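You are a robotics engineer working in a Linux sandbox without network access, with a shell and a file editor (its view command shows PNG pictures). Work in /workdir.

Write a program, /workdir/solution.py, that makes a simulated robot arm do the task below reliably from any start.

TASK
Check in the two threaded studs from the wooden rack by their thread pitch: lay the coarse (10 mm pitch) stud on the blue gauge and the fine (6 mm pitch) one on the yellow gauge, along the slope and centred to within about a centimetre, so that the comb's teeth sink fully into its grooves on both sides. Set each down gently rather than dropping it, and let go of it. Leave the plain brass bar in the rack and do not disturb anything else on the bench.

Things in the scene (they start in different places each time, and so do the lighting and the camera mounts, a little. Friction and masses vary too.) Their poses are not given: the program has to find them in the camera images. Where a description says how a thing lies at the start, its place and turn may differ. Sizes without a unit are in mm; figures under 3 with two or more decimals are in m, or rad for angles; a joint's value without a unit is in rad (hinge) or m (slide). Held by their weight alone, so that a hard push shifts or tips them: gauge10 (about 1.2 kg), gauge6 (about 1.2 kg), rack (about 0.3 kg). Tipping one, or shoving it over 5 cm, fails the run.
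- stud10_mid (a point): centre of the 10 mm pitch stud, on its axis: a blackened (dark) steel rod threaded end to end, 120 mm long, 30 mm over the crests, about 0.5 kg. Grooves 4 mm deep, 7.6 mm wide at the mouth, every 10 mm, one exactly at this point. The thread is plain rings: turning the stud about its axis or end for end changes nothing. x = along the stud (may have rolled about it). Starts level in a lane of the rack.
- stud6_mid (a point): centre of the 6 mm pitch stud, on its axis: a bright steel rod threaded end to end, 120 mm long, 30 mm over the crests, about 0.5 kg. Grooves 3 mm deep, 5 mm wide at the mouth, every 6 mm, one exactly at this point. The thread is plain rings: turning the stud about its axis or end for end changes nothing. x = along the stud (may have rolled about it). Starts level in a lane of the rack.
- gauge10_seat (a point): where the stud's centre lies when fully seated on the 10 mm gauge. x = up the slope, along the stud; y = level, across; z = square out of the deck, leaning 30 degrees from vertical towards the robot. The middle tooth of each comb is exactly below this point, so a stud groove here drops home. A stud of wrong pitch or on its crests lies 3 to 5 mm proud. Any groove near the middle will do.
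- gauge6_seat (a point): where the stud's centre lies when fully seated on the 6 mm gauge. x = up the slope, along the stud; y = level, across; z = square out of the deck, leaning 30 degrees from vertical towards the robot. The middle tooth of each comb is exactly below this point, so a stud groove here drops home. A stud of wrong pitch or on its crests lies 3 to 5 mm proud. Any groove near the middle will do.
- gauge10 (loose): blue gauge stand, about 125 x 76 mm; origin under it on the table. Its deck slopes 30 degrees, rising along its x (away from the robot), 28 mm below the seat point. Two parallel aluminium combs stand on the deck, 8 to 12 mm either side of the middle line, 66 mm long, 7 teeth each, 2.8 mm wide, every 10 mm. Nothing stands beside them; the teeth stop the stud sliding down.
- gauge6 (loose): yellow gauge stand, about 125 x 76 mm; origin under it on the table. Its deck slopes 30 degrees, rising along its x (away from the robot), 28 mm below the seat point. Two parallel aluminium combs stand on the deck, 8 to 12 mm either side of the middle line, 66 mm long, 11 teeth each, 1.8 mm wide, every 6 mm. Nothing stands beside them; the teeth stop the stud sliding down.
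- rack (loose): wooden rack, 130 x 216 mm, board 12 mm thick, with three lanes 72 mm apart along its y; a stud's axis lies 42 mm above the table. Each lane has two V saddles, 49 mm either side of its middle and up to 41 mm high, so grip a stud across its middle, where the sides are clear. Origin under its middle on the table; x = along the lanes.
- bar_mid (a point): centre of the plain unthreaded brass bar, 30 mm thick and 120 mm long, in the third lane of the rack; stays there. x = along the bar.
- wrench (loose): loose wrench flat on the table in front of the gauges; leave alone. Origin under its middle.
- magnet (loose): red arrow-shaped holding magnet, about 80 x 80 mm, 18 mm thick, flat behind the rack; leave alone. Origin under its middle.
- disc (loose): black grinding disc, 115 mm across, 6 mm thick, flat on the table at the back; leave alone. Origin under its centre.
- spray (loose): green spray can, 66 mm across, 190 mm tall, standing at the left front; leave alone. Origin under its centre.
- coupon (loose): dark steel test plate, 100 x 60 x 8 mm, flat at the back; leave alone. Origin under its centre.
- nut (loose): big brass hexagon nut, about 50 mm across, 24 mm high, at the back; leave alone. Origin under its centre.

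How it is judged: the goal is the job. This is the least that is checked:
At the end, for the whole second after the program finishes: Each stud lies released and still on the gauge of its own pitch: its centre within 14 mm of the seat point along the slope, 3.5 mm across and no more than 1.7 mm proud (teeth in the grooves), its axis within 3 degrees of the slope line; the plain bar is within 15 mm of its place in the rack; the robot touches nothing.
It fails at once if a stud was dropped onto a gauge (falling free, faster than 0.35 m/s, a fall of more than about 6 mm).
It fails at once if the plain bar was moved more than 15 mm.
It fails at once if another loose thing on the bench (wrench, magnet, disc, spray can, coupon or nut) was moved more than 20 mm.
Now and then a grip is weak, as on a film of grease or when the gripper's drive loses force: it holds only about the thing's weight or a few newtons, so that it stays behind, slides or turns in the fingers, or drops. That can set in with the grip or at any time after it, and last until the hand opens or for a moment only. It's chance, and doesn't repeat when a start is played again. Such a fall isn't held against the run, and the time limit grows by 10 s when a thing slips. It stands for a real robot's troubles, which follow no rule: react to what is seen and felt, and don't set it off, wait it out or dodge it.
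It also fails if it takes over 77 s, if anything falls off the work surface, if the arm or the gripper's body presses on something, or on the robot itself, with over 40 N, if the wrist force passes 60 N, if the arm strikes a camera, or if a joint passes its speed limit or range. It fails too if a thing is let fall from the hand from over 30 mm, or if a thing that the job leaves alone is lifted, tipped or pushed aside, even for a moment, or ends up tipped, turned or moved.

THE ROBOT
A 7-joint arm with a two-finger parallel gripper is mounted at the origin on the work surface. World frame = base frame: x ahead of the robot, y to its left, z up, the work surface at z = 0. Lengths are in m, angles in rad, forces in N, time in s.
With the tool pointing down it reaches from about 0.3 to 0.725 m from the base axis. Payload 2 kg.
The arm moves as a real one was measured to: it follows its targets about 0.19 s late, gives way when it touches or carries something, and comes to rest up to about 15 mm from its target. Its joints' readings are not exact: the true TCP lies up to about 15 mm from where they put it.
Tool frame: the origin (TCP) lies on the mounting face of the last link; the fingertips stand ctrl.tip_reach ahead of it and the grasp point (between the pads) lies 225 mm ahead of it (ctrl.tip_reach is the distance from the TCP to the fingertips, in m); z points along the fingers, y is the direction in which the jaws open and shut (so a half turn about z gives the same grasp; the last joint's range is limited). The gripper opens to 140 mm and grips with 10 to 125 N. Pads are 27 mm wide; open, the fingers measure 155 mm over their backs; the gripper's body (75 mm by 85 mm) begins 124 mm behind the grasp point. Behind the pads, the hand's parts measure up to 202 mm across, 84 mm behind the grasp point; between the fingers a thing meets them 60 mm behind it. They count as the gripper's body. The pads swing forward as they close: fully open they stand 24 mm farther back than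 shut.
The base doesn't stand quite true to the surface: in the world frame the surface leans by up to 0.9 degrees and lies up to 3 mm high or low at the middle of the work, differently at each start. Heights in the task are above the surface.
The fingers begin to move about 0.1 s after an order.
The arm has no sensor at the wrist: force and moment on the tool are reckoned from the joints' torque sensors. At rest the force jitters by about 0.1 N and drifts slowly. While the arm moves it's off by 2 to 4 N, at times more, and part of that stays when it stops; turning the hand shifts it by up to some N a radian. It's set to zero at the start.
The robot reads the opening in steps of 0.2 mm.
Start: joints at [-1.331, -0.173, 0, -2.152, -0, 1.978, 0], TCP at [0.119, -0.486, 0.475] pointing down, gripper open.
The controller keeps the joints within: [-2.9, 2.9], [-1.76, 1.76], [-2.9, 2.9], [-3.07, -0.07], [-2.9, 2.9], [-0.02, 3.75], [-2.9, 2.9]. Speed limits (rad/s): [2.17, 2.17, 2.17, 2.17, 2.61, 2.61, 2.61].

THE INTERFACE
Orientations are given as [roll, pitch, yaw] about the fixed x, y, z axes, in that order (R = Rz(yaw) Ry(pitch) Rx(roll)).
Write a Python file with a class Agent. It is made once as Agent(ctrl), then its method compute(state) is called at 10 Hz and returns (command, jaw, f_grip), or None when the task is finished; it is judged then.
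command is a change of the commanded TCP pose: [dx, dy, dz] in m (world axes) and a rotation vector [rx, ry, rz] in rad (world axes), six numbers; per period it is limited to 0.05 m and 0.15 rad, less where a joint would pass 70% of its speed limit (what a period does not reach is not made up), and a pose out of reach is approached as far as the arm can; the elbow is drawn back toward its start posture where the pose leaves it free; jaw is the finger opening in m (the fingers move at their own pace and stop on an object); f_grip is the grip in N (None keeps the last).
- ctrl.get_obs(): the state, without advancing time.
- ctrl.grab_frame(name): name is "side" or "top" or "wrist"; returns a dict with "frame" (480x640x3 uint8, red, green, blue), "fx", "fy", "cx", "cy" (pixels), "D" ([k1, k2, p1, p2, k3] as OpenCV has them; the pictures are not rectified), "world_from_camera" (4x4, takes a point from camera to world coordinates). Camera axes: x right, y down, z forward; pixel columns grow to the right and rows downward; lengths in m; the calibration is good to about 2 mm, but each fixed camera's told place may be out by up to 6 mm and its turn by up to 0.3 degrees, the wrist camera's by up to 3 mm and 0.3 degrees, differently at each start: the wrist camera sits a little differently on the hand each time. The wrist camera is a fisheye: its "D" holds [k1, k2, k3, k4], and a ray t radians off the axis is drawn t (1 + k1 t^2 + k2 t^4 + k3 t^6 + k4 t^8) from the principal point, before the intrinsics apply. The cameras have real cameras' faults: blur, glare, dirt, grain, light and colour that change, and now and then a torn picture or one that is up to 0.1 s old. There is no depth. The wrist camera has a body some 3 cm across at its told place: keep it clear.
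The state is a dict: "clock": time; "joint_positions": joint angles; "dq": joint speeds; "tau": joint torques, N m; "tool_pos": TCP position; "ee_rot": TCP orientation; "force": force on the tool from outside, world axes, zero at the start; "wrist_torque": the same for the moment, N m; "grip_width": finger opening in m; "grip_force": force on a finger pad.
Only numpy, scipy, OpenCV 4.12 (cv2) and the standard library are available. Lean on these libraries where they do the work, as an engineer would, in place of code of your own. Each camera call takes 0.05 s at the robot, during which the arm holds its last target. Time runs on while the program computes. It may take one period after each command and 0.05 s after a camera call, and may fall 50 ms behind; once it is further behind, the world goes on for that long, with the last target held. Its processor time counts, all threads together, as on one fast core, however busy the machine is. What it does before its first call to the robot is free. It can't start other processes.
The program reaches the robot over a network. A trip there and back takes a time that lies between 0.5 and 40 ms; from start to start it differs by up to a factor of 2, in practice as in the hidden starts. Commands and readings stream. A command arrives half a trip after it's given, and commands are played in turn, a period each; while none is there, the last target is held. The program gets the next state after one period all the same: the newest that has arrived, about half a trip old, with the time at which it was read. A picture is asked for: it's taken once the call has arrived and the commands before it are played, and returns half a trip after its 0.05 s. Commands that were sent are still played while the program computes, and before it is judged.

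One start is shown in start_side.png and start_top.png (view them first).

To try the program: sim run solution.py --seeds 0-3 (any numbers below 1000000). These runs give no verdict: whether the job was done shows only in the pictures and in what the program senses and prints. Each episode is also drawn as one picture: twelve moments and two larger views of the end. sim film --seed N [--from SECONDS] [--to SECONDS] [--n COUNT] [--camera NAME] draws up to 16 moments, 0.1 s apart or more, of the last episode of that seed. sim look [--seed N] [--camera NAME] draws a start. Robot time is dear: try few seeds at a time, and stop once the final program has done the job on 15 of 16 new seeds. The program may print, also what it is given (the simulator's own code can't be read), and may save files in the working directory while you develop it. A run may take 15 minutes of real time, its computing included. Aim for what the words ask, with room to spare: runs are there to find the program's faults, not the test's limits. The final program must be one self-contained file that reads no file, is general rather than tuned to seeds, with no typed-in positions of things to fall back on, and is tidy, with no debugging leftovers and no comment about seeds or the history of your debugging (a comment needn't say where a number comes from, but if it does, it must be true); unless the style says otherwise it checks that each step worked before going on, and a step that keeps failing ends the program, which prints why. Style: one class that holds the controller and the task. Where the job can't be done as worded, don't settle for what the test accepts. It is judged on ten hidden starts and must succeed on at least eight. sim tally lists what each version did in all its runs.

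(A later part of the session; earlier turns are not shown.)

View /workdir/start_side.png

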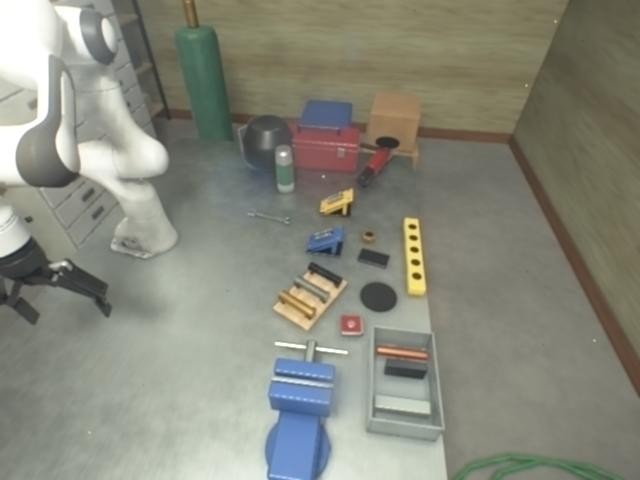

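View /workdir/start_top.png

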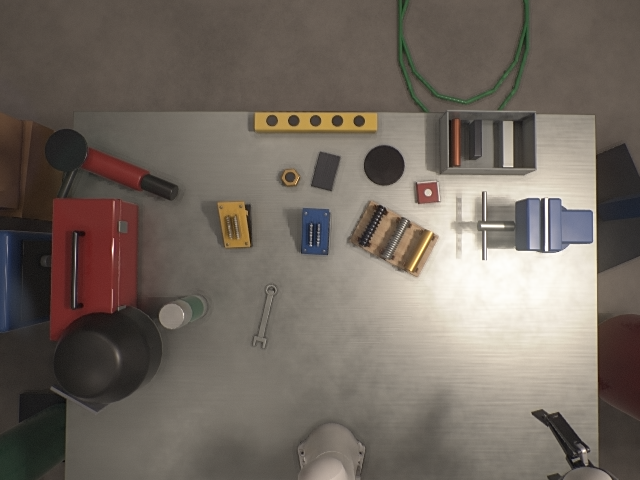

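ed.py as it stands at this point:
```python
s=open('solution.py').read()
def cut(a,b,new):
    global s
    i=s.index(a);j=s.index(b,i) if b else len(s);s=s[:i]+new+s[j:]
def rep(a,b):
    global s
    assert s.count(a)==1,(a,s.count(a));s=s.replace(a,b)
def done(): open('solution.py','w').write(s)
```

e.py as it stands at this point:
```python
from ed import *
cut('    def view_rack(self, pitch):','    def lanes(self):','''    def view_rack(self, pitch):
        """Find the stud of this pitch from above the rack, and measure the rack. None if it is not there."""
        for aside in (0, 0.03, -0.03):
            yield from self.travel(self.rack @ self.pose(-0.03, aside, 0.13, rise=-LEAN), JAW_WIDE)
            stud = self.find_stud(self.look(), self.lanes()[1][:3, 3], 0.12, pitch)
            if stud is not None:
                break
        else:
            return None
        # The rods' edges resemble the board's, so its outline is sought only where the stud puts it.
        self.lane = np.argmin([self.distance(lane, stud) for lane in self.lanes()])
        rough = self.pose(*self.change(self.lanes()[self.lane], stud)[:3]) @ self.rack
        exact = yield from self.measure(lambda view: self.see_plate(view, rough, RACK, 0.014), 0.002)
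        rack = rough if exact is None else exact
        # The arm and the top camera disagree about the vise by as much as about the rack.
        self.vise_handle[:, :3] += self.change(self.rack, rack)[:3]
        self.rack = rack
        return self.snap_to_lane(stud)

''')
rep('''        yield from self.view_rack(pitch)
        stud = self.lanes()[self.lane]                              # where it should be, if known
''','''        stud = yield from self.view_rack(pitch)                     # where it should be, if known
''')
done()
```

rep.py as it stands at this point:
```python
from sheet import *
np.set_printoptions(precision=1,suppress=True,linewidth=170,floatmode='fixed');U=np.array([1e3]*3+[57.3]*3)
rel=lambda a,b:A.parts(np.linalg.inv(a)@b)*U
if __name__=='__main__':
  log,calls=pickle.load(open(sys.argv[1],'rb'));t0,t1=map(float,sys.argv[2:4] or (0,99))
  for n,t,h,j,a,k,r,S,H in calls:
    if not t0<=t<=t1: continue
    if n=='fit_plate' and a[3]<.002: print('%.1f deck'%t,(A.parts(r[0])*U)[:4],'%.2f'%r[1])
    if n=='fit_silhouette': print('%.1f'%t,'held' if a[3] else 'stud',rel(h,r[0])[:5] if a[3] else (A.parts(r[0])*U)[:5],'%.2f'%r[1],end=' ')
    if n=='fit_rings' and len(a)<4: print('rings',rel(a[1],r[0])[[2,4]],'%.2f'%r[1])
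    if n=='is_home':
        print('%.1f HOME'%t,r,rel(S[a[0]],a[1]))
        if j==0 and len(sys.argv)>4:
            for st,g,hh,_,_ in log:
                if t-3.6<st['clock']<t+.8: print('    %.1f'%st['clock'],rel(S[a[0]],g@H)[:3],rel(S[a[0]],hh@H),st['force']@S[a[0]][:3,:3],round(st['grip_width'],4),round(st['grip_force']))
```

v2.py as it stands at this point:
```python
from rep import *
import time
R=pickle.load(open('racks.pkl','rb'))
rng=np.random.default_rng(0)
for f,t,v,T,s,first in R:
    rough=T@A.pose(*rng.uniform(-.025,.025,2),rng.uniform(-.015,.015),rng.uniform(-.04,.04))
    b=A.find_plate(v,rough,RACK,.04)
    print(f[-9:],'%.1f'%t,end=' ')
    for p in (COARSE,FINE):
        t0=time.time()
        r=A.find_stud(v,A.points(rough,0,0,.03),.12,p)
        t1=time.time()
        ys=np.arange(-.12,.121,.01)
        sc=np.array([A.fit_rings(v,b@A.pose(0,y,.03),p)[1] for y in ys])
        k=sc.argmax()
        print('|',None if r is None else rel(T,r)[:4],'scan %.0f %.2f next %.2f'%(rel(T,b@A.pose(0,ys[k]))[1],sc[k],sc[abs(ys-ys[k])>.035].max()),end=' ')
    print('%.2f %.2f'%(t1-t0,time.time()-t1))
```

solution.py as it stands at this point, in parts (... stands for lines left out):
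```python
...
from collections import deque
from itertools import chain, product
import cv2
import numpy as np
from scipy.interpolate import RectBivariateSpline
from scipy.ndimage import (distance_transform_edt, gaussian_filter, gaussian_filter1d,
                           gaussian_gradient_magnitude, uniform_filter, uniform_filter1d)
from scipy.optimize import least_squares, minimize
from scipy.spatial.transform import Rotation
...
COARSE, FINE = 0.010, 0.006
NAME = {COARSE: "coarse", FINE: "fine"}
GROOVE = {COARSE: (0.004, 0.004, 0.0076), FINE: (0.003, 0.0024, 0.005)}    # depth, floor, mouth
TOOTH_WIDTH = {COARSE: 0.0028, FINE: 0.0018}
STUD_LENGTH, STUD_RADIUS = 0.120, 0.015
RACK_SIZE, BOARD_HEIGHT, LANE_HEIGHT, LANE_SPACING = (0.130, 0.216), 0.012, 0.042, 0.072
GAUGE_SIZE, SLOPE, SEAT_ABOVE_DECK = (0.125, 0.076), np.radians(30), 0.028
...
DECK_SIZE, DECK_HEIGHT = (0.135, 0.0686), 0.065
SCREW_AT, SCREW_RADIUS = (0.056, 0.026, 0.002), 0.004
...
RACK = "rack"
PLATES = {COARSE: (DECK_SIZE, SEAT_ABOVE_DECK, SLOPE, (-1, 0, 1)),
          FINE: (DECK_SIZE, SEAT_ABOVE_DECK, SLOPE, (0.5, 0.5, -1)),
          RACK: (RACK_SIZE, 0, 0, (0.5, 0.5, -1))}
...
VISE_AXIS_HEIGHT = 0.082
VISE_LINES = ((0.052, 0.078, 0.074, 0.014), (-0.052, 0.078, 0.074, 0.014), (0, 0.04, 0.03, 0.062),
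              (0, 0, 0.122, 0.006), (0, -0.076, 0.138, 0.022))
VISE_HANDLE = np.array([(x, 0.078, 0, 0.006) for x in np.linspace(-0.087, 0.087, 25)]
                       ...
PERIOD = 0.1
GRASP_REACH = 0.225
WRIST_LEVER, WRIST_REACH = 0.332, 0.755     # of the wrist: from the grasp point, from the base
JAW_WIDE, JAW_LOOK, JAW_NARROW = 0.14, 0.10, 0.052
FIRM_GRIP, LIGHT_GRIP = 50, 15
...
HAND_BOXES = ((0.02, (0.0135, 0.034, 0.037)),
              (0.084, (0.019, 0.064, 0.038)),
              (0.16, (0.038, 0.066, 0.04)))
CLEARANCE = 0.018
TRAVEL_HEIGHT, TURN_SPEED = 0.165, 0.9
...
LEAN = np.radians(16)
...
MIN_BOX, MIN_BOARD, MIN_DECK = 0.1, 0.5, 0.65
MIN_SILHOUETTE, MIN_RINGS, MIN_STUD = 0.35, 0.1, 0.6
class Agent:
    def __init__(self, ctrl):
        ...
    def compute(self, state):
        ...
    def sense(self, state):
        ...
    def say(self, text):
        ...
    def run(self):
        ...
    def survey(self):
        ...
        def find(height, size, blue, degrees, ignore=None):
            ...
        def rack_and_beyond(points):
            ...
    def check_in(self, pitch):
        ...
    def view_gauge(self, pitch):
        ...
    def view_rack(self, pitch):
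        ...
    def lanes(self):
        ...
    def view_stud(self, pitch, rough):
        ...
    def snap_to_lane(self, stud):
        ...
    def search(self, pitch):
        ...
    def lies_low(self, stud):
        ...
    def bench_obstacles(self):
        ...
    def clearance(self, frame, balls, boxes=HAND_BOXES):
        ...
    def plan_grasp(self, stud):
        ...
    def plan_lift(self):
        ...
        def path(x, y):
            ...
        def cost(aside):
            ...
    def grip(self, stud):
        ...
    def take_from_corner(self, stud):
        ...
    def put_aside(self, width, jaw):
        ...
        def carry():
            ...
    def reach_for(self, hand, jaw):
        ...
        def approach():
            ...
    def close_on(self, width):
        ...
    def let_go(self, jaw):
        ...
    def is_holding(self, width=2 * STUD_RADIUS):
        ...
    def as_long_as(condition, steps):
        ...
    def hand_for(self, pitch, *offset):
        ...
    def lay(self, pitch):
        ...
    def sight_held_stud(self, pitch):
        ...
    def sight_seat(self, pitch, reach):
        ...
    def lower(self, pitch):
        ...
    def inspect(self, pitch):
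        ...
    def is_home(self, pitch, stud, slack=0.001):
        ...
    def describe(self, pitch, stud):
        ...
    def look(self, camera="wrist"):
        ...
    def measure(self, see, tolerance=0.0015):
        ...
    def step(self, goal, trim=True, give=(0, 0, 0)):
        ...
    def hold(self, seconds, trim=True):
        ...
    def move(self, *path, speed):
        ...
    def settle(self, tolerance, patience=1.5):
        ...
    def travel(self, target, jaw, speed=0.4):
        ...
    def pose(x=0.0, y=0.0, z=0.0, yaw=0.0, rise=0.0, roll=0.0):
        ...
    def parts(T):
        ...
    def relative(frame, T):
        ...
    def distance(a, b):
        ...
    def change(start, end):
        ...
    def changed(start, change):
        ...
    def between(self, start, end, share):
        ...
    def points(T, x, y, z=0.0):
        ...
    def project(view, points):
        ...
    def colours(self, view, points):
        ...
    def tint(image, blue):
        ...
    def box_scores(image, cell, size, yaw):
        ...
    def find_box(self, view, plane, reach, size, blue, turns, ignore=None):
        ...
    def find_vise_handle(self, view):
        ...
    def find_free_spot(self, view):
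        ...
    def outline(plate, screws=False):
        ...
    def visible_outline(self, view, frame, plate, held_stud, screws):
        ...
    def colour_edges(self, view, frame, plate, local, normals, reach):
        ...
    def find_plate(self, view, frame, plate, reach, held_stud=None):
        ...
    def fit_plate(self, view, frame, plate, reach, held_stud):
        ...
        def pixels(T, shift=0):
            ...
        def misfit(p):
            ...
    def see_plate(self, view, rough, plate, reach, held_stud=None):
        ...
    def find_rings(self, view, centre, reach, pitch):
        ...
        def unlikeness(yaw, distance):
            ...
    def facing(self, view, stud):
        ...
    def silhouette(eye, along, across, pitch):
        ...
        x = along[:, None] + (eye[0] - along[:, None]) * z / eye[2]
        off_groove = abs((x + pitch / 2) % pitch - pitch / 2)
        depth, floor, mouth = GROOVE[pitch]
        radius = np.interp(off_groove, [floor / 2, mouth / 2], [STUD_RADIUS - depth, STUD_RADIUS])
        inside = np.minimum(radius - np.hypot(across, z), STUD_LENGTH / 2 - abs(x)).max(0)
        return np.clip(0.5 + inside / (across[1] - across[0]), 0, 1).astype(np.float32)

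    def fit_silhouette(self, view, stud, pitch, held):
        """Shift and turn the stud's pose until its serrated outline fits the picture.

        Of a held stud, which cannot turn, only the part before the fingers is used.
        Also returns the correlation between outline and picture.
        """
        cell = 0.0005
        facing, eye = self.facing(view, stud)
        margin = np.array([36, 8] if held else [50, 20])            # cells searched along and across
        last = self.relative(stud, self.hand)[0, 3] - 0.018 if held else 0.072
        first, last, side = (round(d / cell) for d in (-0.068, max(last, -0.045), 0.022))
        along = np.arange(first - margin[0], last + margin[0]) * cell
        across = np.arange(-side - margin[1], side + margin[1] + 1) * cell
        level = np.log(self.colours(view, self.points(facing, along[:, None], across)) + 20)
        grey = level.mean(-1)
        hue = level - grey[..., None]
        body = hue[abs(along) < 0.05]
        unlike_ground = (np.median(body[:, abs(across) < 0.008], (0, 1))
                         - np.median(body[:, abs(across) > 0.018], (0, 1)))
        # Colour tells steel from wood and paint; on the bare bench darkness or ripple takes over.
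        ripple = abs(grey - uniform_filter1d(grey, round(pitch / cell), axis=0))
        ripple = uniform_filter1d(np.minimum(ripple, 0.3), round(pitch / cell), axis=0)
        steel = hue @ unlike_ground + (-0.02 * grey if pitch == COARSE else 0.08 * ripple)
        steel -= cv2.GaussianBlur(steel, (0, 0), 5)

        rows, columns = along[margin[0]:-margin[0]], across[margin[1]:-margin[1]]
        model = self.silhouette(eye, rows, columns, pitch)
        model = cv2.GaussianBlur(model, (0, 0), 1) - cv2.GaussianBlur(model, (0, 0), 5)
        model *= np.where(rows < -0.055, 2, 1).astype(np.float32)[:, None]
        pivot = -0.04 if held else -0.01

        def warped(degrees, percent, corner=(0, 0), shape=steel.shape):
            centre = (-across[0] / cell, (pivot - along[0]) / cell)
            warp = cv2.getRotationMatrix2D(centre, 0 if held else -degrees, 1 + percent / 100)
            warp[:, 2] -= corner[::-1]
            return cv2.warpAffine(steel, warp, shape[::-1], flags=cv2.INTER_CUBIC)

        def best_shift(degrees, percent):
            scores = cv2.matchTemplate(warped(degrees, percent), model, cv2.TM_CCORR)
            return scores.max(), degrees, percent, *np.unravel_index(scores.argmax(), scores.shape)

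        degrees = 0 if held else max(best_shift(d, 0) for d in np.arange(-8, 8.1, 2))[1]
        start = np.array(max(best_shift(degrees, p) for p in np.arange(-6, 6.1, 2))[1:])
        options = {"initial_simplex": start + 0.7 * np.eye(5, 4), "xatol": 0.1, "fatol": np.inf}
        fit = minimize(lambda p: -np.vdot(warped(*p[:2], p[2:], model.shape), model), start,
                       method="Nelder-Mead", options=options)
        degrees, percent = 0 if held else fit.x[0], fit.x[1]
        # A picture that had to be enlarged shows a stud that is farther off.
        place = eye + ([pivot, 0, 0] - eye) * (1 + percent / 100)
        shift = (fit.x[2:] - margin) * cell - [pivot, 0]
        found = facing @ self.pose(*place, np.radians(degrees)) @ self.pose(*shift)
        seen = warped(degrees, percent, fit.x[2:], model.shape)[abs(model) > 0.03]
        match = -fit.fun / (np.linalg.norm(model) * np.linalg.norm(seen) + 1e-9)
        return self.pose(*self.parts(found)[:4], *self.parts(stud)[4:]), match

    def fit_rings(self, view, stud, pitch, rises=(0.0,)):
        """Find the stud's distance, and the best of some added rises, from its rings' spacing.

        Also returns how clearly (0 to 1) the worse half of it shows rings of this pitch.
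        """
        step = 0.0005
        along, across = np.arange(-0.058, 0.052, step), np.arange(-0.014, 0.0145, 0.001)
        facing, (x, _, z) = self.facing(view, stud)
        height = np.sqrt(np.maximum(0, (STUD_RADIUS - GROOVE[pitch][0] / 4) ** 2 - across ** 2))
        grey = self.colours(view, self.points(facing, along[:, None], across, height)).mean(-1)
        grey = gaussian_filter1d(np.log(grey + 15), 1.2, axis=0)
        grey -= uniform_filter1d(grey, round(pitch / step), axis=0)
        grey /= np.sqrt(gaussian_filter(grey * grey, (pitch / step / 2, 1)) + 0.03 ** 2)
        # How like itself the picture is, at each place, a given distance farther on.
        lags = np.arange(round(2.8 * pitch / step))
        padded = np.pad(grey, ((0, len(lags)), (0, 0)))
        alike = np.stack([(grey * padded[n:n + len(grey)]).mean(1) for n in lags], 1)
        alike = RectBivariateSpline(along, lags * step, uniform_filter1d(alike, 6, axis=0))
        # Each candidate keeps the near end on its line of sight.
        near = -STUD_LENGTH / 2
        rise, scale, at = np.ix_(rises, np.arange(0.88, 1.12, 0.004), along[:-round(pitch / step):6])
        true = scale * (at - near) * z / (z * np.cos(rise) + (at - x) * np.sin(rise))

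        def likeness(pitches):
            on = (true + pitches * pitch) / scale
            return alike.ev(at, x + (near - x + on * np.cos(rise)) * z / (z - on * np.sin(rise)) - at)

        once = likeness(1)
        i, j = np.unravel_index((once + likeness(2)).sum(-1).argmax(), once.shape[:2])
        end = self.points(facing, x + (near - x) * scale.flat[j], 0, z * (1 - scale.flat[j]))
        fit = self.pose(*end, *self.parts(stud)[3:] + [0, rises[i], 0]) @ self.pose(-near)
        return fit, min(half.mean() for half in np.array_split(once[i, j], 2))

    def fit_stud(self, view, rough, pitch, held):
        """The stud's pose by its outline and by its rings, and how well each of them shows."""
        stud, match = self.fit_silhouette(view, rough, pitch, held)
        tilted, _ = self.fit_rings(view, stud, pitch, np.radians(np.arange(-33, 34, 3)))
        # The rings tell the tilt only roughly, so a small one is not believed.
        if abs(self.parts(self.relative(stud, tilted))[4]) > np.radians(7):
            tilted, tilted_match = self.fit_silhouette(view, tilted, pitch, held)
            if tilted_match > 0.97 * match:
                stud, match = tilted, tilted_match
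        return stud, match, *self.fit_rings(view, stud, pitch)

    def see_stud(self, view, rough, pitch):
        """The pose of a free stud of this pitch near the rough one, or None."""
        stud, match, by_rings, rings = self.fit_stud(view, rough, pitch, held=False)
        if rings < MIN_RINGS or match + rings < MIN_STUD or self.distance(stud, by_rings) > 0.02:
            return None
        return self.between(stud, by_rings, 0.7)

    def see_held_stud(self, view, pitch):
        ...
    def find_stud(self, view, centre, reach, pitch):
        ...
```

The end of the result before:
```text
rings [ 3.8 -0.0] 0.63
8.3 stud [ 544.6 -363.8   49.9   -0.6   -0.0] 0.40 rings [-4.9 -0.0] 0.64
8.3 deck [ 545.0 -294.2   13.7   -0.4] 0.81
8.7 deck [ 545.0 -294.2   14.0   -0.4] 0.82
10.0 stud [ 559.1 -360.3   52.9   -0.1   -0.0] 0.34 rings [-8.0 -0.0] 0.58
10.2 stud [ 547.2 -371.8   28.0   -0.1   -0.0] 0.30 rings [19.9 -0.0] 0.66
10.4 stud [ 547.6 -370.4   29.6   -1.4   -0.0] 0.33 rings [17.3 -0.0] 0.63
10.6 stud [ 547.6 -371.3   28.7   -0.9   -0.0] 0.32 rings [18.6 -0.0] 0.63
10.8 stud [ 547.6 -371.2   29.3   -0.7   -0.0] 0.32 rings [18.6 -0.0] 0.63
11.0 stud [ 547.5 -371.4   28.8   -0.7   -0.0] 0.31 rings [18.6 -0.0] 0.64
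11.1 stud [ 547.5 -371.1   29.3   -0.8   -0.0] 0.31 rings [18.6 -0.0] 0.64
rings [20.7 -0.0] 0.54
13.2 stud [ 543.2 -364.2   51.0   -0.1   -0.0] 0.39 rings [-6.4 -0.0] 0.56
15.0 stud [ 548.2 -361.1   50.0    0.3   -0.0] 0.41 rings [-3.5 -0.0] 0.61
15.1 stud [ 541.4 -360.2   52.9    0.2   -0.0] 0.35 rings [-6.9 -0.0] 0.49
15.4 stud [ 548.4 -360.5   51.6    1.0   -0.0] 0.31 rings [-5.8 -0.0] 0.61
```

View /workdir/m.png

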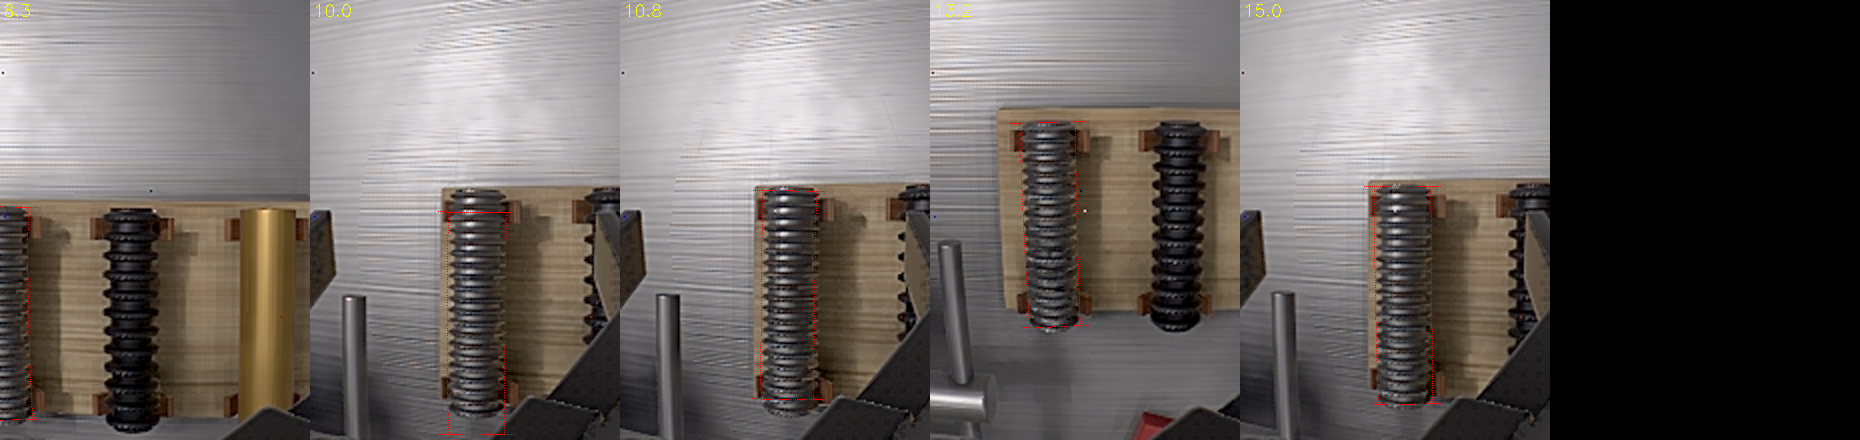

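```bash
cd /workdir && cat > e.py <<'EOF'
from ed import *
rep('''        body = hue[abs(along) < 0.05]
        unlike_ground = (np.median(body[:, abs(across) < 0.008], (0, 1))
                         - np.median(body[:, abs(across) > 0.018], (0, 1)))
''','''        left, middle, right = (np.median(hue[np.ix_(abs(along) < 0.05, band)], (0, 1))
                               for band in (across > 0.018, abs(across) < 0.008, across < -0.018))
        unlike_ground = middle - (left + right) / 2
''')
done()
EOF
python3 e.py; cat > v3.py <<'EOF'
from rep import *
import glob
for f in sorted(glob.glob('d/r_m*.pkl')):
    log,calls=pickle.load(open(f,'rb'))
    for n,t,h,j,a,k,r,S,H in calls:
        if n=='fit_silhouette':
            q=A.fit_silhouette(*a,**k)
            print(f[-8:-4],'%.1f'%t,a[2],'held' if a[3] else 'free','%.2f -> %.2f'%(r[1],q[1]),rel(r[0],q[0])[:4])
EOF
python3 v3.py
```

```text
2968 7.4 0.006 free 0.37 -> 0.37 [-0.0  0.0  0.0 -0.0]
2968 8.7 0.006 free 0.32 -> 0.32 [ 0.0 -0.0  0.0 -0.0]
2968 8.9 0.006 free 0.34 -> 0.34 [0.0 0.0 0.0 0.0]
Traceback (most recent call last):
  File "/workdir/v3.py", line 7, in <module>
    q=A.fit_silhouette(*a,**k)
  File "/workdir/solution.py", line 827, in fit_silhouette
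    last = self.relative(stud, self.hand)[0, 3] - 0.018 if held else 0.072
                               ^^^^^^^^^
AttributeError: 'Agent' object has no attribute 'hand'
```

```bash
cd /workdir && sed -i 's/            q=A/            A.hand=h;q=A/' v3.py; python3 v3.py
```

```text
2968 7.4 0.006 free 0.37 -> 0.37 [-0.0  0.0  0.0 -0.0]
2968 8.7 0.006 free 0.32 -> 0.32 [ 0.0 -0.0  0.0 -0.0]
2968 8.9 0.006 free 0.34 -> 0.34 [0.0 0.0 0.0 0.0]
2968 16.3 0.006 held 0.88 -> 0.88 [0.0 0.0 0.0 0.0]
2968 16.5 0.006 held 0.87 -> 0.87 [0.0 0.0 0.0 0.0]
2968 24.5 0.006 free 0.67 -> 0.67 [0.0 0.1 0.0 0.0]
2968 24.7 0.006 free 0.67 -> 0.67 [-0.0  0.0 -0.0 -0.0]
2968 29.9 0.01 free 0.66 -> 0.65 [-0.1  0.1  0.2 -0.0]
2968 31.4 0.01 free 0.68 -> 0.68 [-0.1 -0.0  0.1 -0.0]
2968 31.6 0.01 free 0.68 -> 0.68 [0.0 0.0 0.1 0.0]
2968 39.0 0.01 held 0.90 -> 0.90 [-0.0 -0.0 -0.2 -0.0]
2968 39.2 0.01 held 0.89 -> 0.89 [ 0.0  0.0  0.1 -0.0]
2968 47.2 0.01 free 0.64 -> 0.64 [-0.0  0.0  0.2 -0.0]
2968 47.4 0.01 free 0.63 -> 0.63 [ 0.0 -0.0 -0.0  0.0]
9386 8.3 0.006 free 0.40 -> 0.41 [ 0.0  0.0  0.0 -0.0]
9386 10.0 0.006 free 0.34 -> 0.34 [-0.0  0.0  0.1  0.0]
9386 10.2 0.006 free 0.30 -> 0.29 [-0.0 -0.4 -0.3  0.0]
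9386 10.4 0.006 free 0.33 -> 0.32 [ 0.0 -0.2 -0.3 -0.1]
9386 10.6 0.006 free 0.32 -> 0.31 [-0.0 -0.3 -0.4  0.2]
9386 10.8 0.006 free 0.32 -> 0.31 [-0.0 -0.1 -0.1  0.1]
9386 11.0 0.006 free 0.31 -> 0.31 [-0.0 -0.4 -0.5  0.2]
9386 11.1 0.006 free 0.31 -> 0.30 [-0.0 -0.4 -0.5  0.2]
9386 13.2 0.006 free 0.39 -> 0.39 [-0.0  0.0  0.2  0.0]
9386 15.0 0.006 free 0.41 -> 0.41 [-0.0 -0.0 -0.0 -0.1]
9386 15.1 0.006 free 0.35 -> 0.36 [-0.0 -0.1 -0.7 -0.2]
9386 15.4 0.006 free 0.31 -> 0.32 [ 0.0 -1.0 -2.9  0.4]
9386 24.4 0.006 held 0.72 -> 0.72 [ 0.0  0.0  0.0 -0.0]
9386 24.5 0.006 held 0.72 -> 0.72 [ 0.1  0.0  0.4 -0.0]
9386 32.6 0.006 free 0.53 -> 0.53 [ 0.0 -0.0  0.2 -0.0]
9386 32.7 0.006 free 0.54 -> 0.54 [ 0.0  0.0  0.0 -0.0]
9386 38.5 0.01 free 0.49 -> 0.49 [0.0 0.0 0.0 0.0]
9386 39.8 0.01 free 0.51 -> 0.51 [0.0 0.0 0.0 0.0]
9386 40.0 0.01 free 0.51 -> 0.51 [ 0.0 -0.0  0.0 -0.0]
9386 47.1 0.01 held 0.83 -> 0.83 [ 0.1  0.0  0.3 -0.0]
9386 47.3 0.01 held 0.85 -> 0.84 [-0.0 -0.0 -0.3  0.0]
9386 55.4 0.01 free 0.64 -> 0.64 [ 0.0 -0.0 -0.1 -0.0]
9386 55.5 0.01 free 0.64 -> 0.64 [-0.0 -0.0 -0.1 -0.1]
1866 7.9 0.01 free 0.37 -> 0.37 [ 0.0  0.0  0.0 -0.0]
1866 9.2 0.01 free 0.38 -> 0.37 [-0.0 -0.0 -0.1 -0.1]
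1866 9.4 0.01 free 0.38 -> 0.38 [ 0.0  0.0  0.0 -0.0]
1866 17.2 0.01 held 0.85 -> 0.85 [0.1 0.1 0.3 0.0]
1866 17.4 0.01 held 0.86 -> 0.86 [ 0.0  0.0 -0.0  0.0]
1866 25.5 0.01 free 0.57 -> 0.57 [-0.0  0.0 -0.0 -0.0]
1866 25.6 0.01 free 0.57 -> 0.57 [0.0 0.0 0.0 0.0]
1866 31.0 0.006 free 0.39 -> 0.38 [-0.0  0.1  0.1 -0.1]
1866 33.1 0.006 free 0.39 -> 0.39 [ 0.0  0.0 -0.1  0.1]
1866 33.2 0.006 free 0.38 -> 0.38 [ 0.0  0.0 -0.0  0.1]
1866 33.4 0.006 free 0.41 -> 0.41 [ 0.0  0.0 -0.1  0.1]
1866 41.2 0.006 held 0.77 -> 0.77 [ 0.0  0.0  0.0 -0.0]
1866 41.3 0.006 held 0.77 -> 0.77 [ 0.0  0.0  0.0 -0.0]
1866 49.2 0.006 free 0.57 -> 0.57 [0.0 0.0 0.0 0.0]
1866 49.4 0.006 free 0.57 -> 0.57 [0.0 0.0 0.0 0.0]
4647 7.1 0.006 free 0.30 -> 0.30 [-0.0 -0.0  0.2 -0.1]
4647 9.0 0.006 free 0.34 -> 0.34 [0.0 0.0 0.1 0.1]
4647 9.2 0.006 free 0.32 -> 0.32 [-0.0  0.0  0.0 -0.0]
4647 16.4 0.006 held 0.86 -> 0.86 [ 0.0 -0.0 -0.0 -0.0]
4647 16.5 0.006 held 0.86 -> 0.86 [ 0.0 -0.0  0.0  0.0]
4647 24.6 0.006 free 0.69 -> 0.69 [0.0 0.0 0.0 0.0]
4647 24.8 0.006 free 0.69 -> 0.69 [0.0 0.0 0.0 0.0]
4647 29.5 0.01 free 0.42 -> 0.42 [ 0.0 -0.1 -0.1  0.0]
4647 30.7 0.01 free 0.39 -> 0.39 [-0.0 -0.0  0.1 -0.0]
4647 30.9 0.01 free 0.39 -> 0.39 [-0.0 -0.0  0.1 -0.0]
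4647 38.2 0.01 held 0.79 -> 0.79 [-0.0 -0.0 -0.1 -0.0]
4647 38.4 0.01 held 0.81 -> 0.81 [0.1 0.0 0.3 0.0]
4647 46.4 0.01 free 0.64 -> 0.64 [0.0 0.0 0.1 0.0]
4647 46.5 0.01 free 0.65 -> 0.65 [ 0.0 -0.0  0.0 -0.1]
```

```bash
cd /workdir && cat > v4.py <<'EOF'
import re,sys,pickle,glob
src=open('solution.py').read().replace("        steel -= cv2.GaussianBlur(steel, (0, 0), 5)\n","        self.dbg=(level,hue@unlike_ground,steel.copy(),unlike_ground)\n        steel -= cv2.GaussianBlur(steel, (0, 0), 5)\n")
exec(src);A=Agent.__new__(Agent);I=[]
for f,ts in (('9386',(10.0,10.4)),('2968',(8.7,)),('1866',(9.2,)),('4647',(9.0,))):
    log,calls=pickle.load(open(glob.glob('d/r_m*%s.pkl'%f)[0],'rb'))
    for n,t,h,j,a,k,r,S,H in calls:
        if n=='fit_silhouette' and round(t,1) in ts:
            A.hand=h;A.fit_silhouette(*a);l,hu,s,u=A.dbg;print(u,hu.min(),hu.max())
            N=lambda x:np.dstack([cv2.normalize(x,None,0,255,cv2.NORM_MINMAX)]*3)
            I+=[(np.exp(l)-20)[...,::-1],N(s)]
cv2.imwrite('m.png',cv2.resize(np.hstack(I).clip(0,255).astype(np.uint8),None,fx=1.5,fy=1.5))
EOF
python3 v4.py
```

View /workdir/m.png

```text
[-0.08742905 -0.02523184  0.10895348] -0.09614029 0.0494997
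[-0.08644605 -0.02330709  0.10729265] -0.09250185 0.058311887
[-0.15075064 -0.01155281  0.16114593] -0.12814853 0.11646427
[-0.18197751 -0.04145598  0.22209239] -0.24336717 0.0782771
[-0.13296604 -0.02872205  0.16234326] -0.21413913 0.089348204
```

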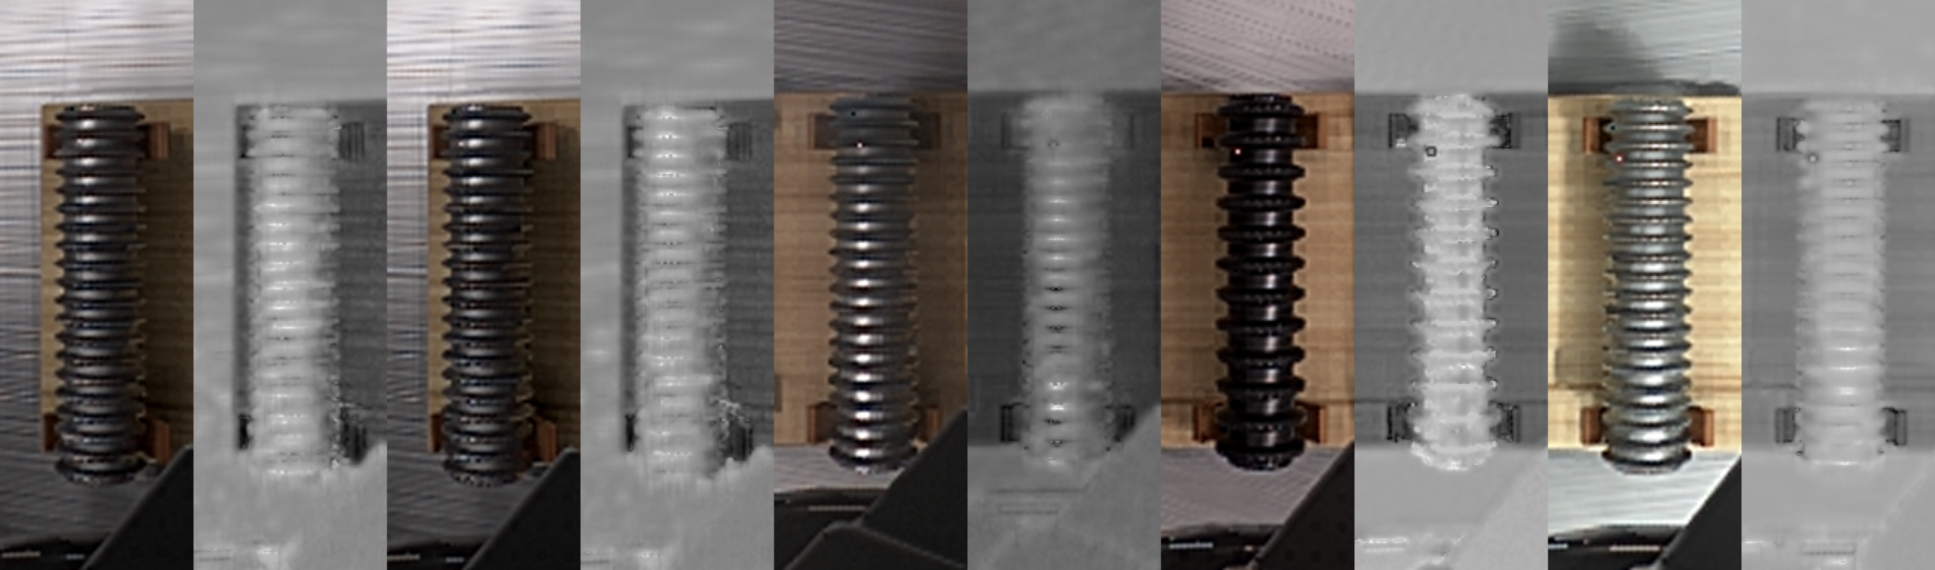

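```bash
cd /workdir && cat > e.py <<'EOF'
from ed import *
rep('''        fit = minimize(lambda p: -np.vdot(warped(*p[:2], p[2:], model.shape), model), start,
                       method="Nelder-Mead", options=options)
''','''        # Steel that mirrors the wood looks too thin, so a free stud's scale is kept within bounds.
        limit = np.array([np.inf, np.inf if held else 7, np.inf, np.inf])
        fit = minimize(lambda p: -np.vdot(warped(*p[:2], p[2:], model.shape), model), start,
                       method="Nelder-Mead", bounds=np.c_[-limit, limit], options=options)
''')
done()
EOF
python3 e.py; python3 v3.py | awk '/9386/ || !/\[ ?-?0\.[0-9] +-?0\.[0-9] +-?0\.[0-9]/'
```

```text
9386 8.3 0.006 free 0.40 -> 0.41 [ 0.0  0.0  0.0 -0.0]
9386 10.0 0.006 free 0.34 -> 0.34 [-0.0  0.0  0.1  0.0]
9386 10.2 0.006 free 0.30 -> 0.29 [-0.0 -0.4 -0.3  0.0]
9386 10.4 0.006 free 0.33 -> 0.32 [ 0.0 -0.2 -0.3 -0.1]
9386 10.6 0.006 free 0.32 -> 0.31 [-0.0 -0.3 -0.4  0.2]
9386 10.8 0.006 free 0.32 -> 0.31 [-0.0 -0.1 -0.1  0.1]
9386 11.0 0.006 free 0.31 -> 0.31 [-0.0 -0.4 -0.5  0.2]
9386 11.1 0.006 free 0.31 -> 0.30 [-0.0 -0.4 -0.5  0.2]
9386 13.2 0.006 free 0.39 -> 0.39 [-0.0  0.0  0.2  0.0]
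9386 15.0 0.006 free 0.41 -> 0.41 [-0.0 -0.0 -0.0 -0.1]
9386 15.1 0.006 free 0.35 -> 0.36 [-0.0 -0.1 -0.7 -0.2]
9386 15.4 0.006 free 0.31 -> 0.32 [ 0.0 -1.0 -2.9  0.4]
9386 24.4 0.006 held 0.72 -> 0.72 [ 0.0  0.0  0.0 -0.0]
9386 24.5 0.006 held 0.72 -> 0.72 [ 0.1  0.0  0.4 -0.0]
9386 32.6 0.006 free 0.53 -> 0.53 [ 0.0 -0.0  0.2 -0.0]
9386 32.7 0.006 free 0.54 -> 0.54 [ 0.0  0.0  0.0 -0.0]
9386 38.5 0.01 free 0.49 -> 0.49 [0.0 0.0 0.0 0.0]
9386 39.8 0.01 free 0.51 -> 0.51 [0.0 0.0 0.0 0.0]
9386 40.0 0.01 free 0.51 -> 0.51 [ 0.0 -0.0  0.0 -0.0]
9386 47.1 0.01 held 0.83 -> 0.83 [ 0.1  0.0  0.3 -0.0]
9386 47.3 0.01 held 0.85 -> 0.84 [-0.0 -0.0 -0.3  0.0]
9386 55.4 0.01 free 0.64 -> 0.64 [ 0.0 -0.0 -0.1 -0.0]
9386 55.5 0.01 free 0.64 -> 0.64 [-0.0 -0.0 -0.1 -0.1]
```

```bash
cd /workdir && cat > e.py <<'EOF'
from ed import *
rep('''        # Steel that mirrors the wood looks too thin, so a free stud's scale is kept within bounds.
        limit = np.array([np.inf, np.inf if held else 7, np.inf, np.inf])
''','')
rep('bounds=np.c_[-limit, limit], ','')
rep('''        if rings < MIN_RINGS or match + rings < MIN_STUD or self.distance(stud, by_rings) > 0.02:
''','''        discord = self.distance(stud, by_rings) / self.distance(stud, view["world_from_camera"])
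        if rings < MIN_RINGS or match + rings < MIN_STUD or discord > 0.105:
''')
done()
EOF
python3 e.py; cat > v3.py <<'EOF'
from rep import *
import glob
for f in sorted(glob.glob('d/r_m*.pkl')):
    log,calls=pickle.load(open(f,'rb'))
    for n,t,h,j,a,k,r,S,H in calls:
        if n=='fit_silhouette' and not a[3]:
            q=A.see_stud(*a[:3]);w=A.see_stud(a[0],a[1],COARSE+FINE-a[2] if 0 else (FINE if a[2]==COARSE else COARSE))
            print(f[-8:-4],'%.1f'%t,a[2],'%.0f'%(1e3*A.distance(a[1],a[0]['world_from_camera'])),q if q is None else rel(a[1],q)[:4],'wrong pitch accepted' if w is not None else '')
EOF
python3 v3.py; python3 v2.py | sed 's/scan[^|]*//g'
```

```text
2968 7.4 0.006 327 [-2.9  1.2 -4.0 -0.9] wrong pitch accepted
2968 8.7 0.006 317 [-0.5  0.8 -3.9  0.3] wrong pitch accepted
2968 8.9 0.006 317 [-0.1  0.6 -0.3  2.4] wrong pitch accepted
2968 24.5 0.006 278 [-1.7  0.2 -2.2  0.2] 
2968 24.7 0.006 278 [-1.6  0.1 -2.3  0.1] 
2968 29.9 0.01 331 [-0.6  1.6  0.0 -1.5] 
2968 31.4 0.01 314 [-1.5 -0.2 -0.1  0.1] 
2968 31.6 0.01 314 [-1.7 -0.1  0.6  0.1] 
2968 47.2 0.01 281 [-2.2 -0.0 -2.3 -0.1] 
2968 47.4 0.01 281 [-2.2 -0.0 -2.3 -0.1] 
9386 8.3 0.006 338 [-6.1  2.3  0.7 -0.6] 
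9386 10.0 0.006 322 [14.4  2.6  3.6  0.3] wrong pitch accepted
9386 10.2 0.006 321 [ 3.5 -1.4 -2.2  0.3] wrong pitch accepted
9386 10.4 0.006 321 [ 4.0 -0.3 -1.5 -1.0] wrong pitch accepted
9386 10.6 0.006 321 [ 3.9 -1.0 -1.5 -0.3] wrong pitch accepted
9386 10.8 0.006 321 [ 3.8 -1.0 -1.6 -0.2] wrong pitch accepted
9386 11.0 0.006 321 [ 3.8 -1.1 -1.5 -0.1] wrong pitch accepted
9386 11.1 0.006 321 [ 3.8 -1.2 -1.9 -0.2] wrong pitch accepted
9386 13.2 0.006 344 [-10.0   0.9   2.0  -0.0] 
9386 15.0 0.006 325 [4.4 2.8 1.0 0.3] 
9386 15.1 0.006 324 [-2.6  2.9  1.6  0.1] wrong pitch accepted
9386 15.4 0.006 322 [ 4.7  2.4 -0.3  1.4] wrong pitch accepted
9386 32.6 0.006 279 [-1.4  0.3 -2.5  0.7] 
9386 32.7 0.006 279 [-1.4  0.3 -2.9  0.8] 
9386 38.5 0.01 320 [-2.2  0.2  0.9 -0.2] 
9386 39.8 0.01 318 [-0.1 -0.2  2.0 -0.1] 
9386 40.0 0.01 318 [-0.2 -0.1  2.1  0.1] 
9386 55.4 0.01 277 [-2.0 -0.5 -1.3 -0.2] 
9386 55.5 0.01 277 [-2.0 -0.5 -1.5 -0.3] 
1866 7.9 0.01 318 [-7.3 -1.2  0.9 -0.9] 
1866 9.2 0.01 314 [-0.3 -0.3  0.5  0.4] 
1866 9.4 0.01 315 [-0.4 -0.5  0.5  0.3] 
1866 25.5 0.01 276 [-2.9 -0.8 -1.9 -0.0] 
1866 25.6 0.01 276 [-2.9 -0.8 -1.8  0.0] 
1866 31.0 0.006 332 [-3.1  0.5 -5.2 -0.7] wrong pitch accepted
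1866 33.1 0.006 320 [ 6.8  2.8  5.3 -0.2] 
1866 33.2 0.006 318 [-5.3  2.5  3.8  0.2] wrong pitch accepted
1866 33.4 0.006 317 [6.9 2.8 5.2 0.1] wrong pitch accepted
1866 49.2 0.006 278 [-2.1 -0.2 -3.6  0.8] wrong pitch accepted
1866 49.4 0.006 278 [-2.1 -0.2 -3.4  0.7] wrong pitch accepted
4647 7.1 0.006 316 [-4.5 -4.9 -0.5  1.7] 
4647 9.0 0.006 313 [ 1.0  1.0  1.4 -1.0] 
4647 9.2 0.006 314 [ 0.8  0.9 -3.3 -0.1] 
4647 24.6 0.006 281 [-1.6  0.1  0.2 -0.4] 
4647 24.8 0.006 281 [-1.7  0.0 -0.5 -0.4] 
4647 29.5 0.01 318 [ 1.7 -2.0 -0.4  1.9] 
4647 30.7 0.01 317 [-0.1  0.8  2.2 -0.3] 
4647 30.9 0.01 317 [-0.1  0.8  2.3 -0.4] 
4647 46.4 0.01 279 [-2.0  0.4 -2.3 -0.2] 
4647 46.5 0.01 279 [-2.0  0.4 -2.6 -0.1] 
81224.pkl 8.3 | [-0.3  1.2 31.1 -0.1] | [-0.6 73.6 29.7 -0.2] 
81224.pkl 8.5 | [-0.2  1.7 31.6 -0.5] | [-0.6 73.8 29.0 -0.4] 
81224.pkl 54.5 | None | [-0.5 74.0 29.3 -0.1] 
81224.pkl 54.6 | None | [-0.2 73.8 30.0 -0.1] 
49231.pkl 7.5 | [-0.3 73.0 28.3  0.3] | [ -0.6 -70.7  34.0  -0.4] 
49231.pkl 7.7 | [-0.9 73.3 28.8  0.3] | [ -0.8 -70.2  35.1  -0.7] 
49231.pkl 63.7 | None | [  5.2 -70.0  34.9  -0.2] 
49231.pkl 63.8 | None | [ -1.2 -70.6  33.3  -0.7] 
46366.pkl 8.8 | [ -0.5 -71.0  33.4  -1.1] | [-0.9  2.0 29.7  1.5] 
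46366.pkl 9.0 | [ -0.6 -70.8  33.9  -1.3] | [-0.7  1.8 28.1  0.9] 
46366.pkl 54.6 | None | [  15.7 -112.9   33.6   -1.1] 
46366.pkl 54.8 | None | [  15.8 -114.0   32.7   -2.0] 
46366.pkl 54.9 | None | [  15.2 -112.8   36.8   -2.5] 
46366.pkl 55.1 | None | [  15.2 -115.7   26.7   -1.4] 
29093.pkl 8.9 | [ -0.5 -70.8  33.8  -1.1] | [-1.0  1.9 29.1  1.5] 
29093.pkl 9.0 | [ -0.5 -71.2  33.5  -1.3] | [-0.9  1.8 29.0  0.8] 
29093.pkl 35.2 | None | [-0.1  1.2 30.8 -0.3] 
29093.pkl 35.4 | None | [-0.2  1.5 28.7  0.5] 
19533.pkl 8.4 | [-0.8  3.1 32.8  0.0] | [-1.1 74.0 31.4  0.2] 
19533.pkl 8.6 | [-1.1  2.6 32.6  1.1] | [-1.2 74.4 30.5 -0.5] 
19533.pkl 32.4 | [-0.9  3.8 34.0  0.5] | None 
19533.pkl 32.6 | [-0.1  3.2 33.0  0.3] | None 
95795.pkl 7.4 | [ -0.5 -71.2  32.0  -0.2] | [-0.5  0.3 25.5  0.4] 
95795.pkl 7.7 | [ -0.4 -71.3  31.6   0.0] | [-0.4  0.9 25.7  1.1] 
95795.pkl 30.1 | [ -1.3 -41.0  32.7  -0.3] | None 
95795.pkl 30.3 | [ -1.6 -42.2  37.2  -0.3] | None 
95795.pkl 30.5 | [ -1.5 -42.2  36.0  -0.1] | None
```

```bash
cd /workdir && cat > e.py <<'EOF'
from ed import *
rep('''        return fit, min(half.mean() for half in np.array_split(once[i, j], 2))
''','''        # A picture that repeats after half a pitch too shows a finer thread.
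        finer = max(0, likeness(0.5)[i, j].mean())
        return fit, min(half.mean() for half in np.array_split(once[i, j], 2)) - 1.5 * finer
''')
rep("discord > 0.105","discord > 0.085")
done()
EOF
python3 e.py; cat > v3.py <<'EOF'
from rep import *
import glob
for f in sorted(glob.glob('d/r_m*.pkl')):
    log,calls=pickle.load(open(f,'rb'))
    for c,nx in zip(calls,calls[2:]):
        n,t,h,j,a,k,r,S,H=c
        if n=='fit_silhouette':
            A.hand=h;o=FINE if a[2]==COARSE else COARSE
            q=A.fit_stud(*a);w=A.fit_stud(a[0],a[1],o,a[3])
            print(f[-8:-4],'%.1f'%t,a[2],a[3],'was %.2f now %.2f wrong %.2f'%(nx[6][1],q[3],w[3]),'' if a[3] else (A.see_stud(*a[:3]) is not None,A.see_stud(a[0],a[1],o) is not None))
R=pickle.load(open('racks.pkl','rb'))
for f,t,v,T,s,first in R:
    print([['%.2f'%A.fit_stud(v,T@A.pose(0,y,.03),p,False)[3] for y in (-.072,0,.072)] for p in (COARSE,FINE)])
EOF
python3 v3.py
```

```text
2968 7.4 0.006 False was 0.54 now 0.54 wrong 0.56 (True, True)
2968 8.7 0.006 False was 0.63 now 0.63 wrong -0.35 (True, False)
2968 8.9 0.006 False was 0.49 now 0.49 wrong 0.44 (True, True)
2968 16.3 0.006 True was 0.41 now 0.41 wrong -0.03 
2968 16.5 0.006 True was 0.42 now 0.42 wrong -0.03 
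2968 24.5 0.006 False was 0.65 now 0.65 wrong -0.51 (True, False)
2968 24.7 0.006 False was 0.66 now 0.66 wrong 0.21 (True, False)
2968 29.9 0.01 False was 0.40 now 0.40 wrong -0.07 (True, False)
2968 31.4 0.01 False was 0.38 now 0.38 wrong -0.08 (True, False)
2968 31.6 0.01 False was 0.39 now 0.39 wrong -0.06 (True, False)
2968 39.0 0.01 True was 0.35 now 0.35 wrong -0.06 
2968 39.2 0.01 True was 0.35 now 0.35 wrong -0.06 
2968 47.2 0.01 False was 0.56 now 0.56 wrong 0.13 (True, False)
2968 47.4 0.01 False was 0.56 now 0.56 wrong 0.13 (True, False)
9386 8.3 0.006 False was 0.64 now 0.64 wrong -0.50 (True, False)
9386 10.0 0.006 False was 0.58 now 0.58 wrong 0.46 (True, True)
9386 10.2 0.006 False was 0.66 now 0.66 wrong 0.45 (True, True)
9386 10.4 0.006 False was 0.63 now 0.64 wrong 0.50 (True, True)
9386 10.6 0.006 False was 0.63 now 0.63 wrong 0.48 (True, True)
9386 10.8 0.006 False was 0.63 now 0.63 wrong 0.50 (True, True)
9386 11.0 0.006 False was 0.64 now 0.64 wrong 0.47 (True, True)
9386 11.1 0.006 False was 0.64 now 0.64 wrong 0.48 (True, True)
9386 13.2 0.006 False was 0.56 now 0.56 wrong -0.44 (True, False)
9386 15.0 0.006 False was 0.61 now 0.62 wrong -0.48 (True, False)
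9386 15.1 0.006 False was 0.49 now 0.49 wrong 0.57 (True, True)
9386 15.4 0.006 False was 0.61 now 0.61 wrong 0.34 (True, True)
9386 24.4 0.006 True was 0.48 now 0.48 wrong 0.13 
9386 24.5 0.006 True was 0.49 now 0.49 wrong 0.12 
9386 32.6 0.006 False was 0.60 now 0.60 wrong -0.35 (True, False)
9386 32.7 0.006 False was 0.58 now 0.58 wrong -0.55 (True, False)
9386 38.5 0.01 False was 0.72 now 0.72 wrong -0.02 (True, False)
9386 39.8 0.01 False was 0.70 now 0.70 wrong 0.05 (True, False)
9386 40.0 0.01 False was 0.71 now 0.71 wrong 0.02 (True, False)
9386 47.1 0.01 True was 0.46 now 0.46 wrong -0.04 
9386 47.3 0.01 True was 0.44 now 0.44 wrong -0.04 
9386 55.4 0.01 False was 0.72 now 0.72 wrong 0.09 (True, False)
9386 55.5 0.01 False was 0.72 now 0.72 wrong 0.12 (True, False)
1866 7.9 0.01 False was 0.65 now 0.65 wrong -0.13 (True, False)
1866 9.2 0.01 False was 0.67 now 0.67 wrong -0.06 (True, False)
1866 9.4 0.01 False was 0.67 now 0.67 wrong -0.15 (True, False)
1866 17.2 0.01 True was 0.42 now 0.41 wrong -0.08 
1866 17.4 0.01 True was 0.42 now 0.42 wrong -0.10 
1866 25.5 0.01 False was 0.72 now 0.72 wrong 0.02 (True, False)
1866 25.6 0.01 False was 0.71 now 0.71 wrong 0.01 (True, False)
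1866 31.0 0.006 False was 0.60 now 0.60 wrong -0.41 (True, False)
1866 33.1 0.006 False was 0.64 now 0.64 wrong 0.59 (True, False)
1866 33.2 0.006 False was 0.57 now 0.57 wrong 0.64 (True, True)
1866 33.4 0.006 False was 0.62 now 0.63 wrong 0.52 (True, True)
1866 41.2 0.006 True was 0.50 now 0.50 wrong -0.40 
1866 41.3 0.006 True was 0.50 now 0.50 wrong -0.39 
1866 49.2 0.006 False was 0.65 now 0.65 wrong -0.28 (True, False)
1866 49.4 0.006 False was 0.65 now 0.65 wrong -0.28 (True, False)
4647 7.1 0.006 False was 0.58 now 0.57 wrong -0.25 (True, False)
4647 9.0 0.006 False was 0.60 now 0.60 wrong -0.44 (True, False)
4647 9.2 0.006 False was 0.64 now 0.64 wrong 0.50 (True, False)
4647 16.4 0.006 True was 0.66 now 0.66 wrong -0.02 
4647 16.5 0.006 True was 0.65 now 0.65 wrong -0.03 
4647 24.6 0.006 False was 0.62 now 0.62 wrong -0.44 (True, False)
4647 24.8 0.006 False was 0.63 now 0.63 wrong -0.45 (True, False)
4647 29.5 0.01 False was 0.67 now 0.67 wrong 0.09 (True, False)
4647 30.7 0.01 False was 0.74 now 0.74 wrong 0.05 (True, False)
4647 30.9 0.01 False was 0.75 now 0.74 wrong 0.04 (True, False)
4647 38.2 0.01 True was 0.67 now 0.67 wrong -0.19 
4647 38.4 0.01 True was 0.67 now 0.66 wrong -0.20 
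4647 46.4 0.01 False was 0.68 now 0.68 wrong 0.01 (True, False)
4647 46.5 0.01 False was 0.69 now 0.68 wrong -0.01 (True, False)
[['0.00', '0.68', '-0.52'], ['0.00', '0.06', '0.53']]
[['0.00', '0.63', '-0.50'], ['0.00', '0.17', '0.52']]
[['-0.01', '-0.06', '0.50'], ['0.00', '0.07', '0.55']]
[['-0.03', '-0.12', '0.49'], ['0.01', '0.05', '0.50']]
[['0.52', '-0.02', '0.69'], ['0.50', '0.00', '0.09']]
[['-0.35', '-0.01', '0.68'], ['0.56', '0.00', '0.12']]
[['-0.37', '-0.01', '-0.04'], ['0.57', '0.00', '0.05']]
[['0.50', '0.01', '0.03'], ['0.59', '-0.00', '0.09']]
[['0.37', '-0.30', '-0.02'], ['-0.02', '0.53', '0.00']]
[['0.35', '0.39', '-0.03'], ['0.03', '0.57', '0.01']]
[['0.04', '0.02', '-0.01'], ['0.15', '-0.01', '-0.02']]
[['0.04', '0.01', '0.00'], ['0.17', '0.01', '-0.02']]
[['0.12', '0.01', '0.01'], ['0.05', '0.01', '0.00']]
[['0.13', '0.02', '0.02'], ['0.12', '0.00', '-0.00']]
[['0.37', '-0.29', '-0.01'], ['-0.02', '0.54', '-0.00']]
[['0.35', '-0.33', '-0.02'], ['0.00', '0.58', '0.00']]
[['0.03', '0.38', '-0.01'], ['-0.02', '0.54', '0.01']]
[['0.05', '0.50', '-0.02'], ['-0.01', '0.58', '0.01']]
[['-0.01', '0.74', '0.34'], ['0.02', '0.08', '0.50']]
[['-0.01', '0.73', '-0.35'], ['0.01', '0.09', '0.48']]
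[['-0.01', '0.74', '-0.03'], ['0.01', '0.10', '0.03']]
[['-0.01', '0.74', '0.02'], ['0.01', '0.06', '-0.08']]
[['0.39', '0.56', '-0.01'], ['-0.07', '0.55', '0.01']]
[['0.41', '0.54', '0.00'], ['-0.03', '0.58', '0.01']]
[['-0.04', '-0.07', '0.04'], ['-0.04', '0.04', '0.03']]
[['-0.00', '-0.00', '-0.12'], ['-0.14', '0.04', '0.02']]
[['-0.01', '-0.08', '-0.14'], ['-0.06', '0.05', '0.02']]
```

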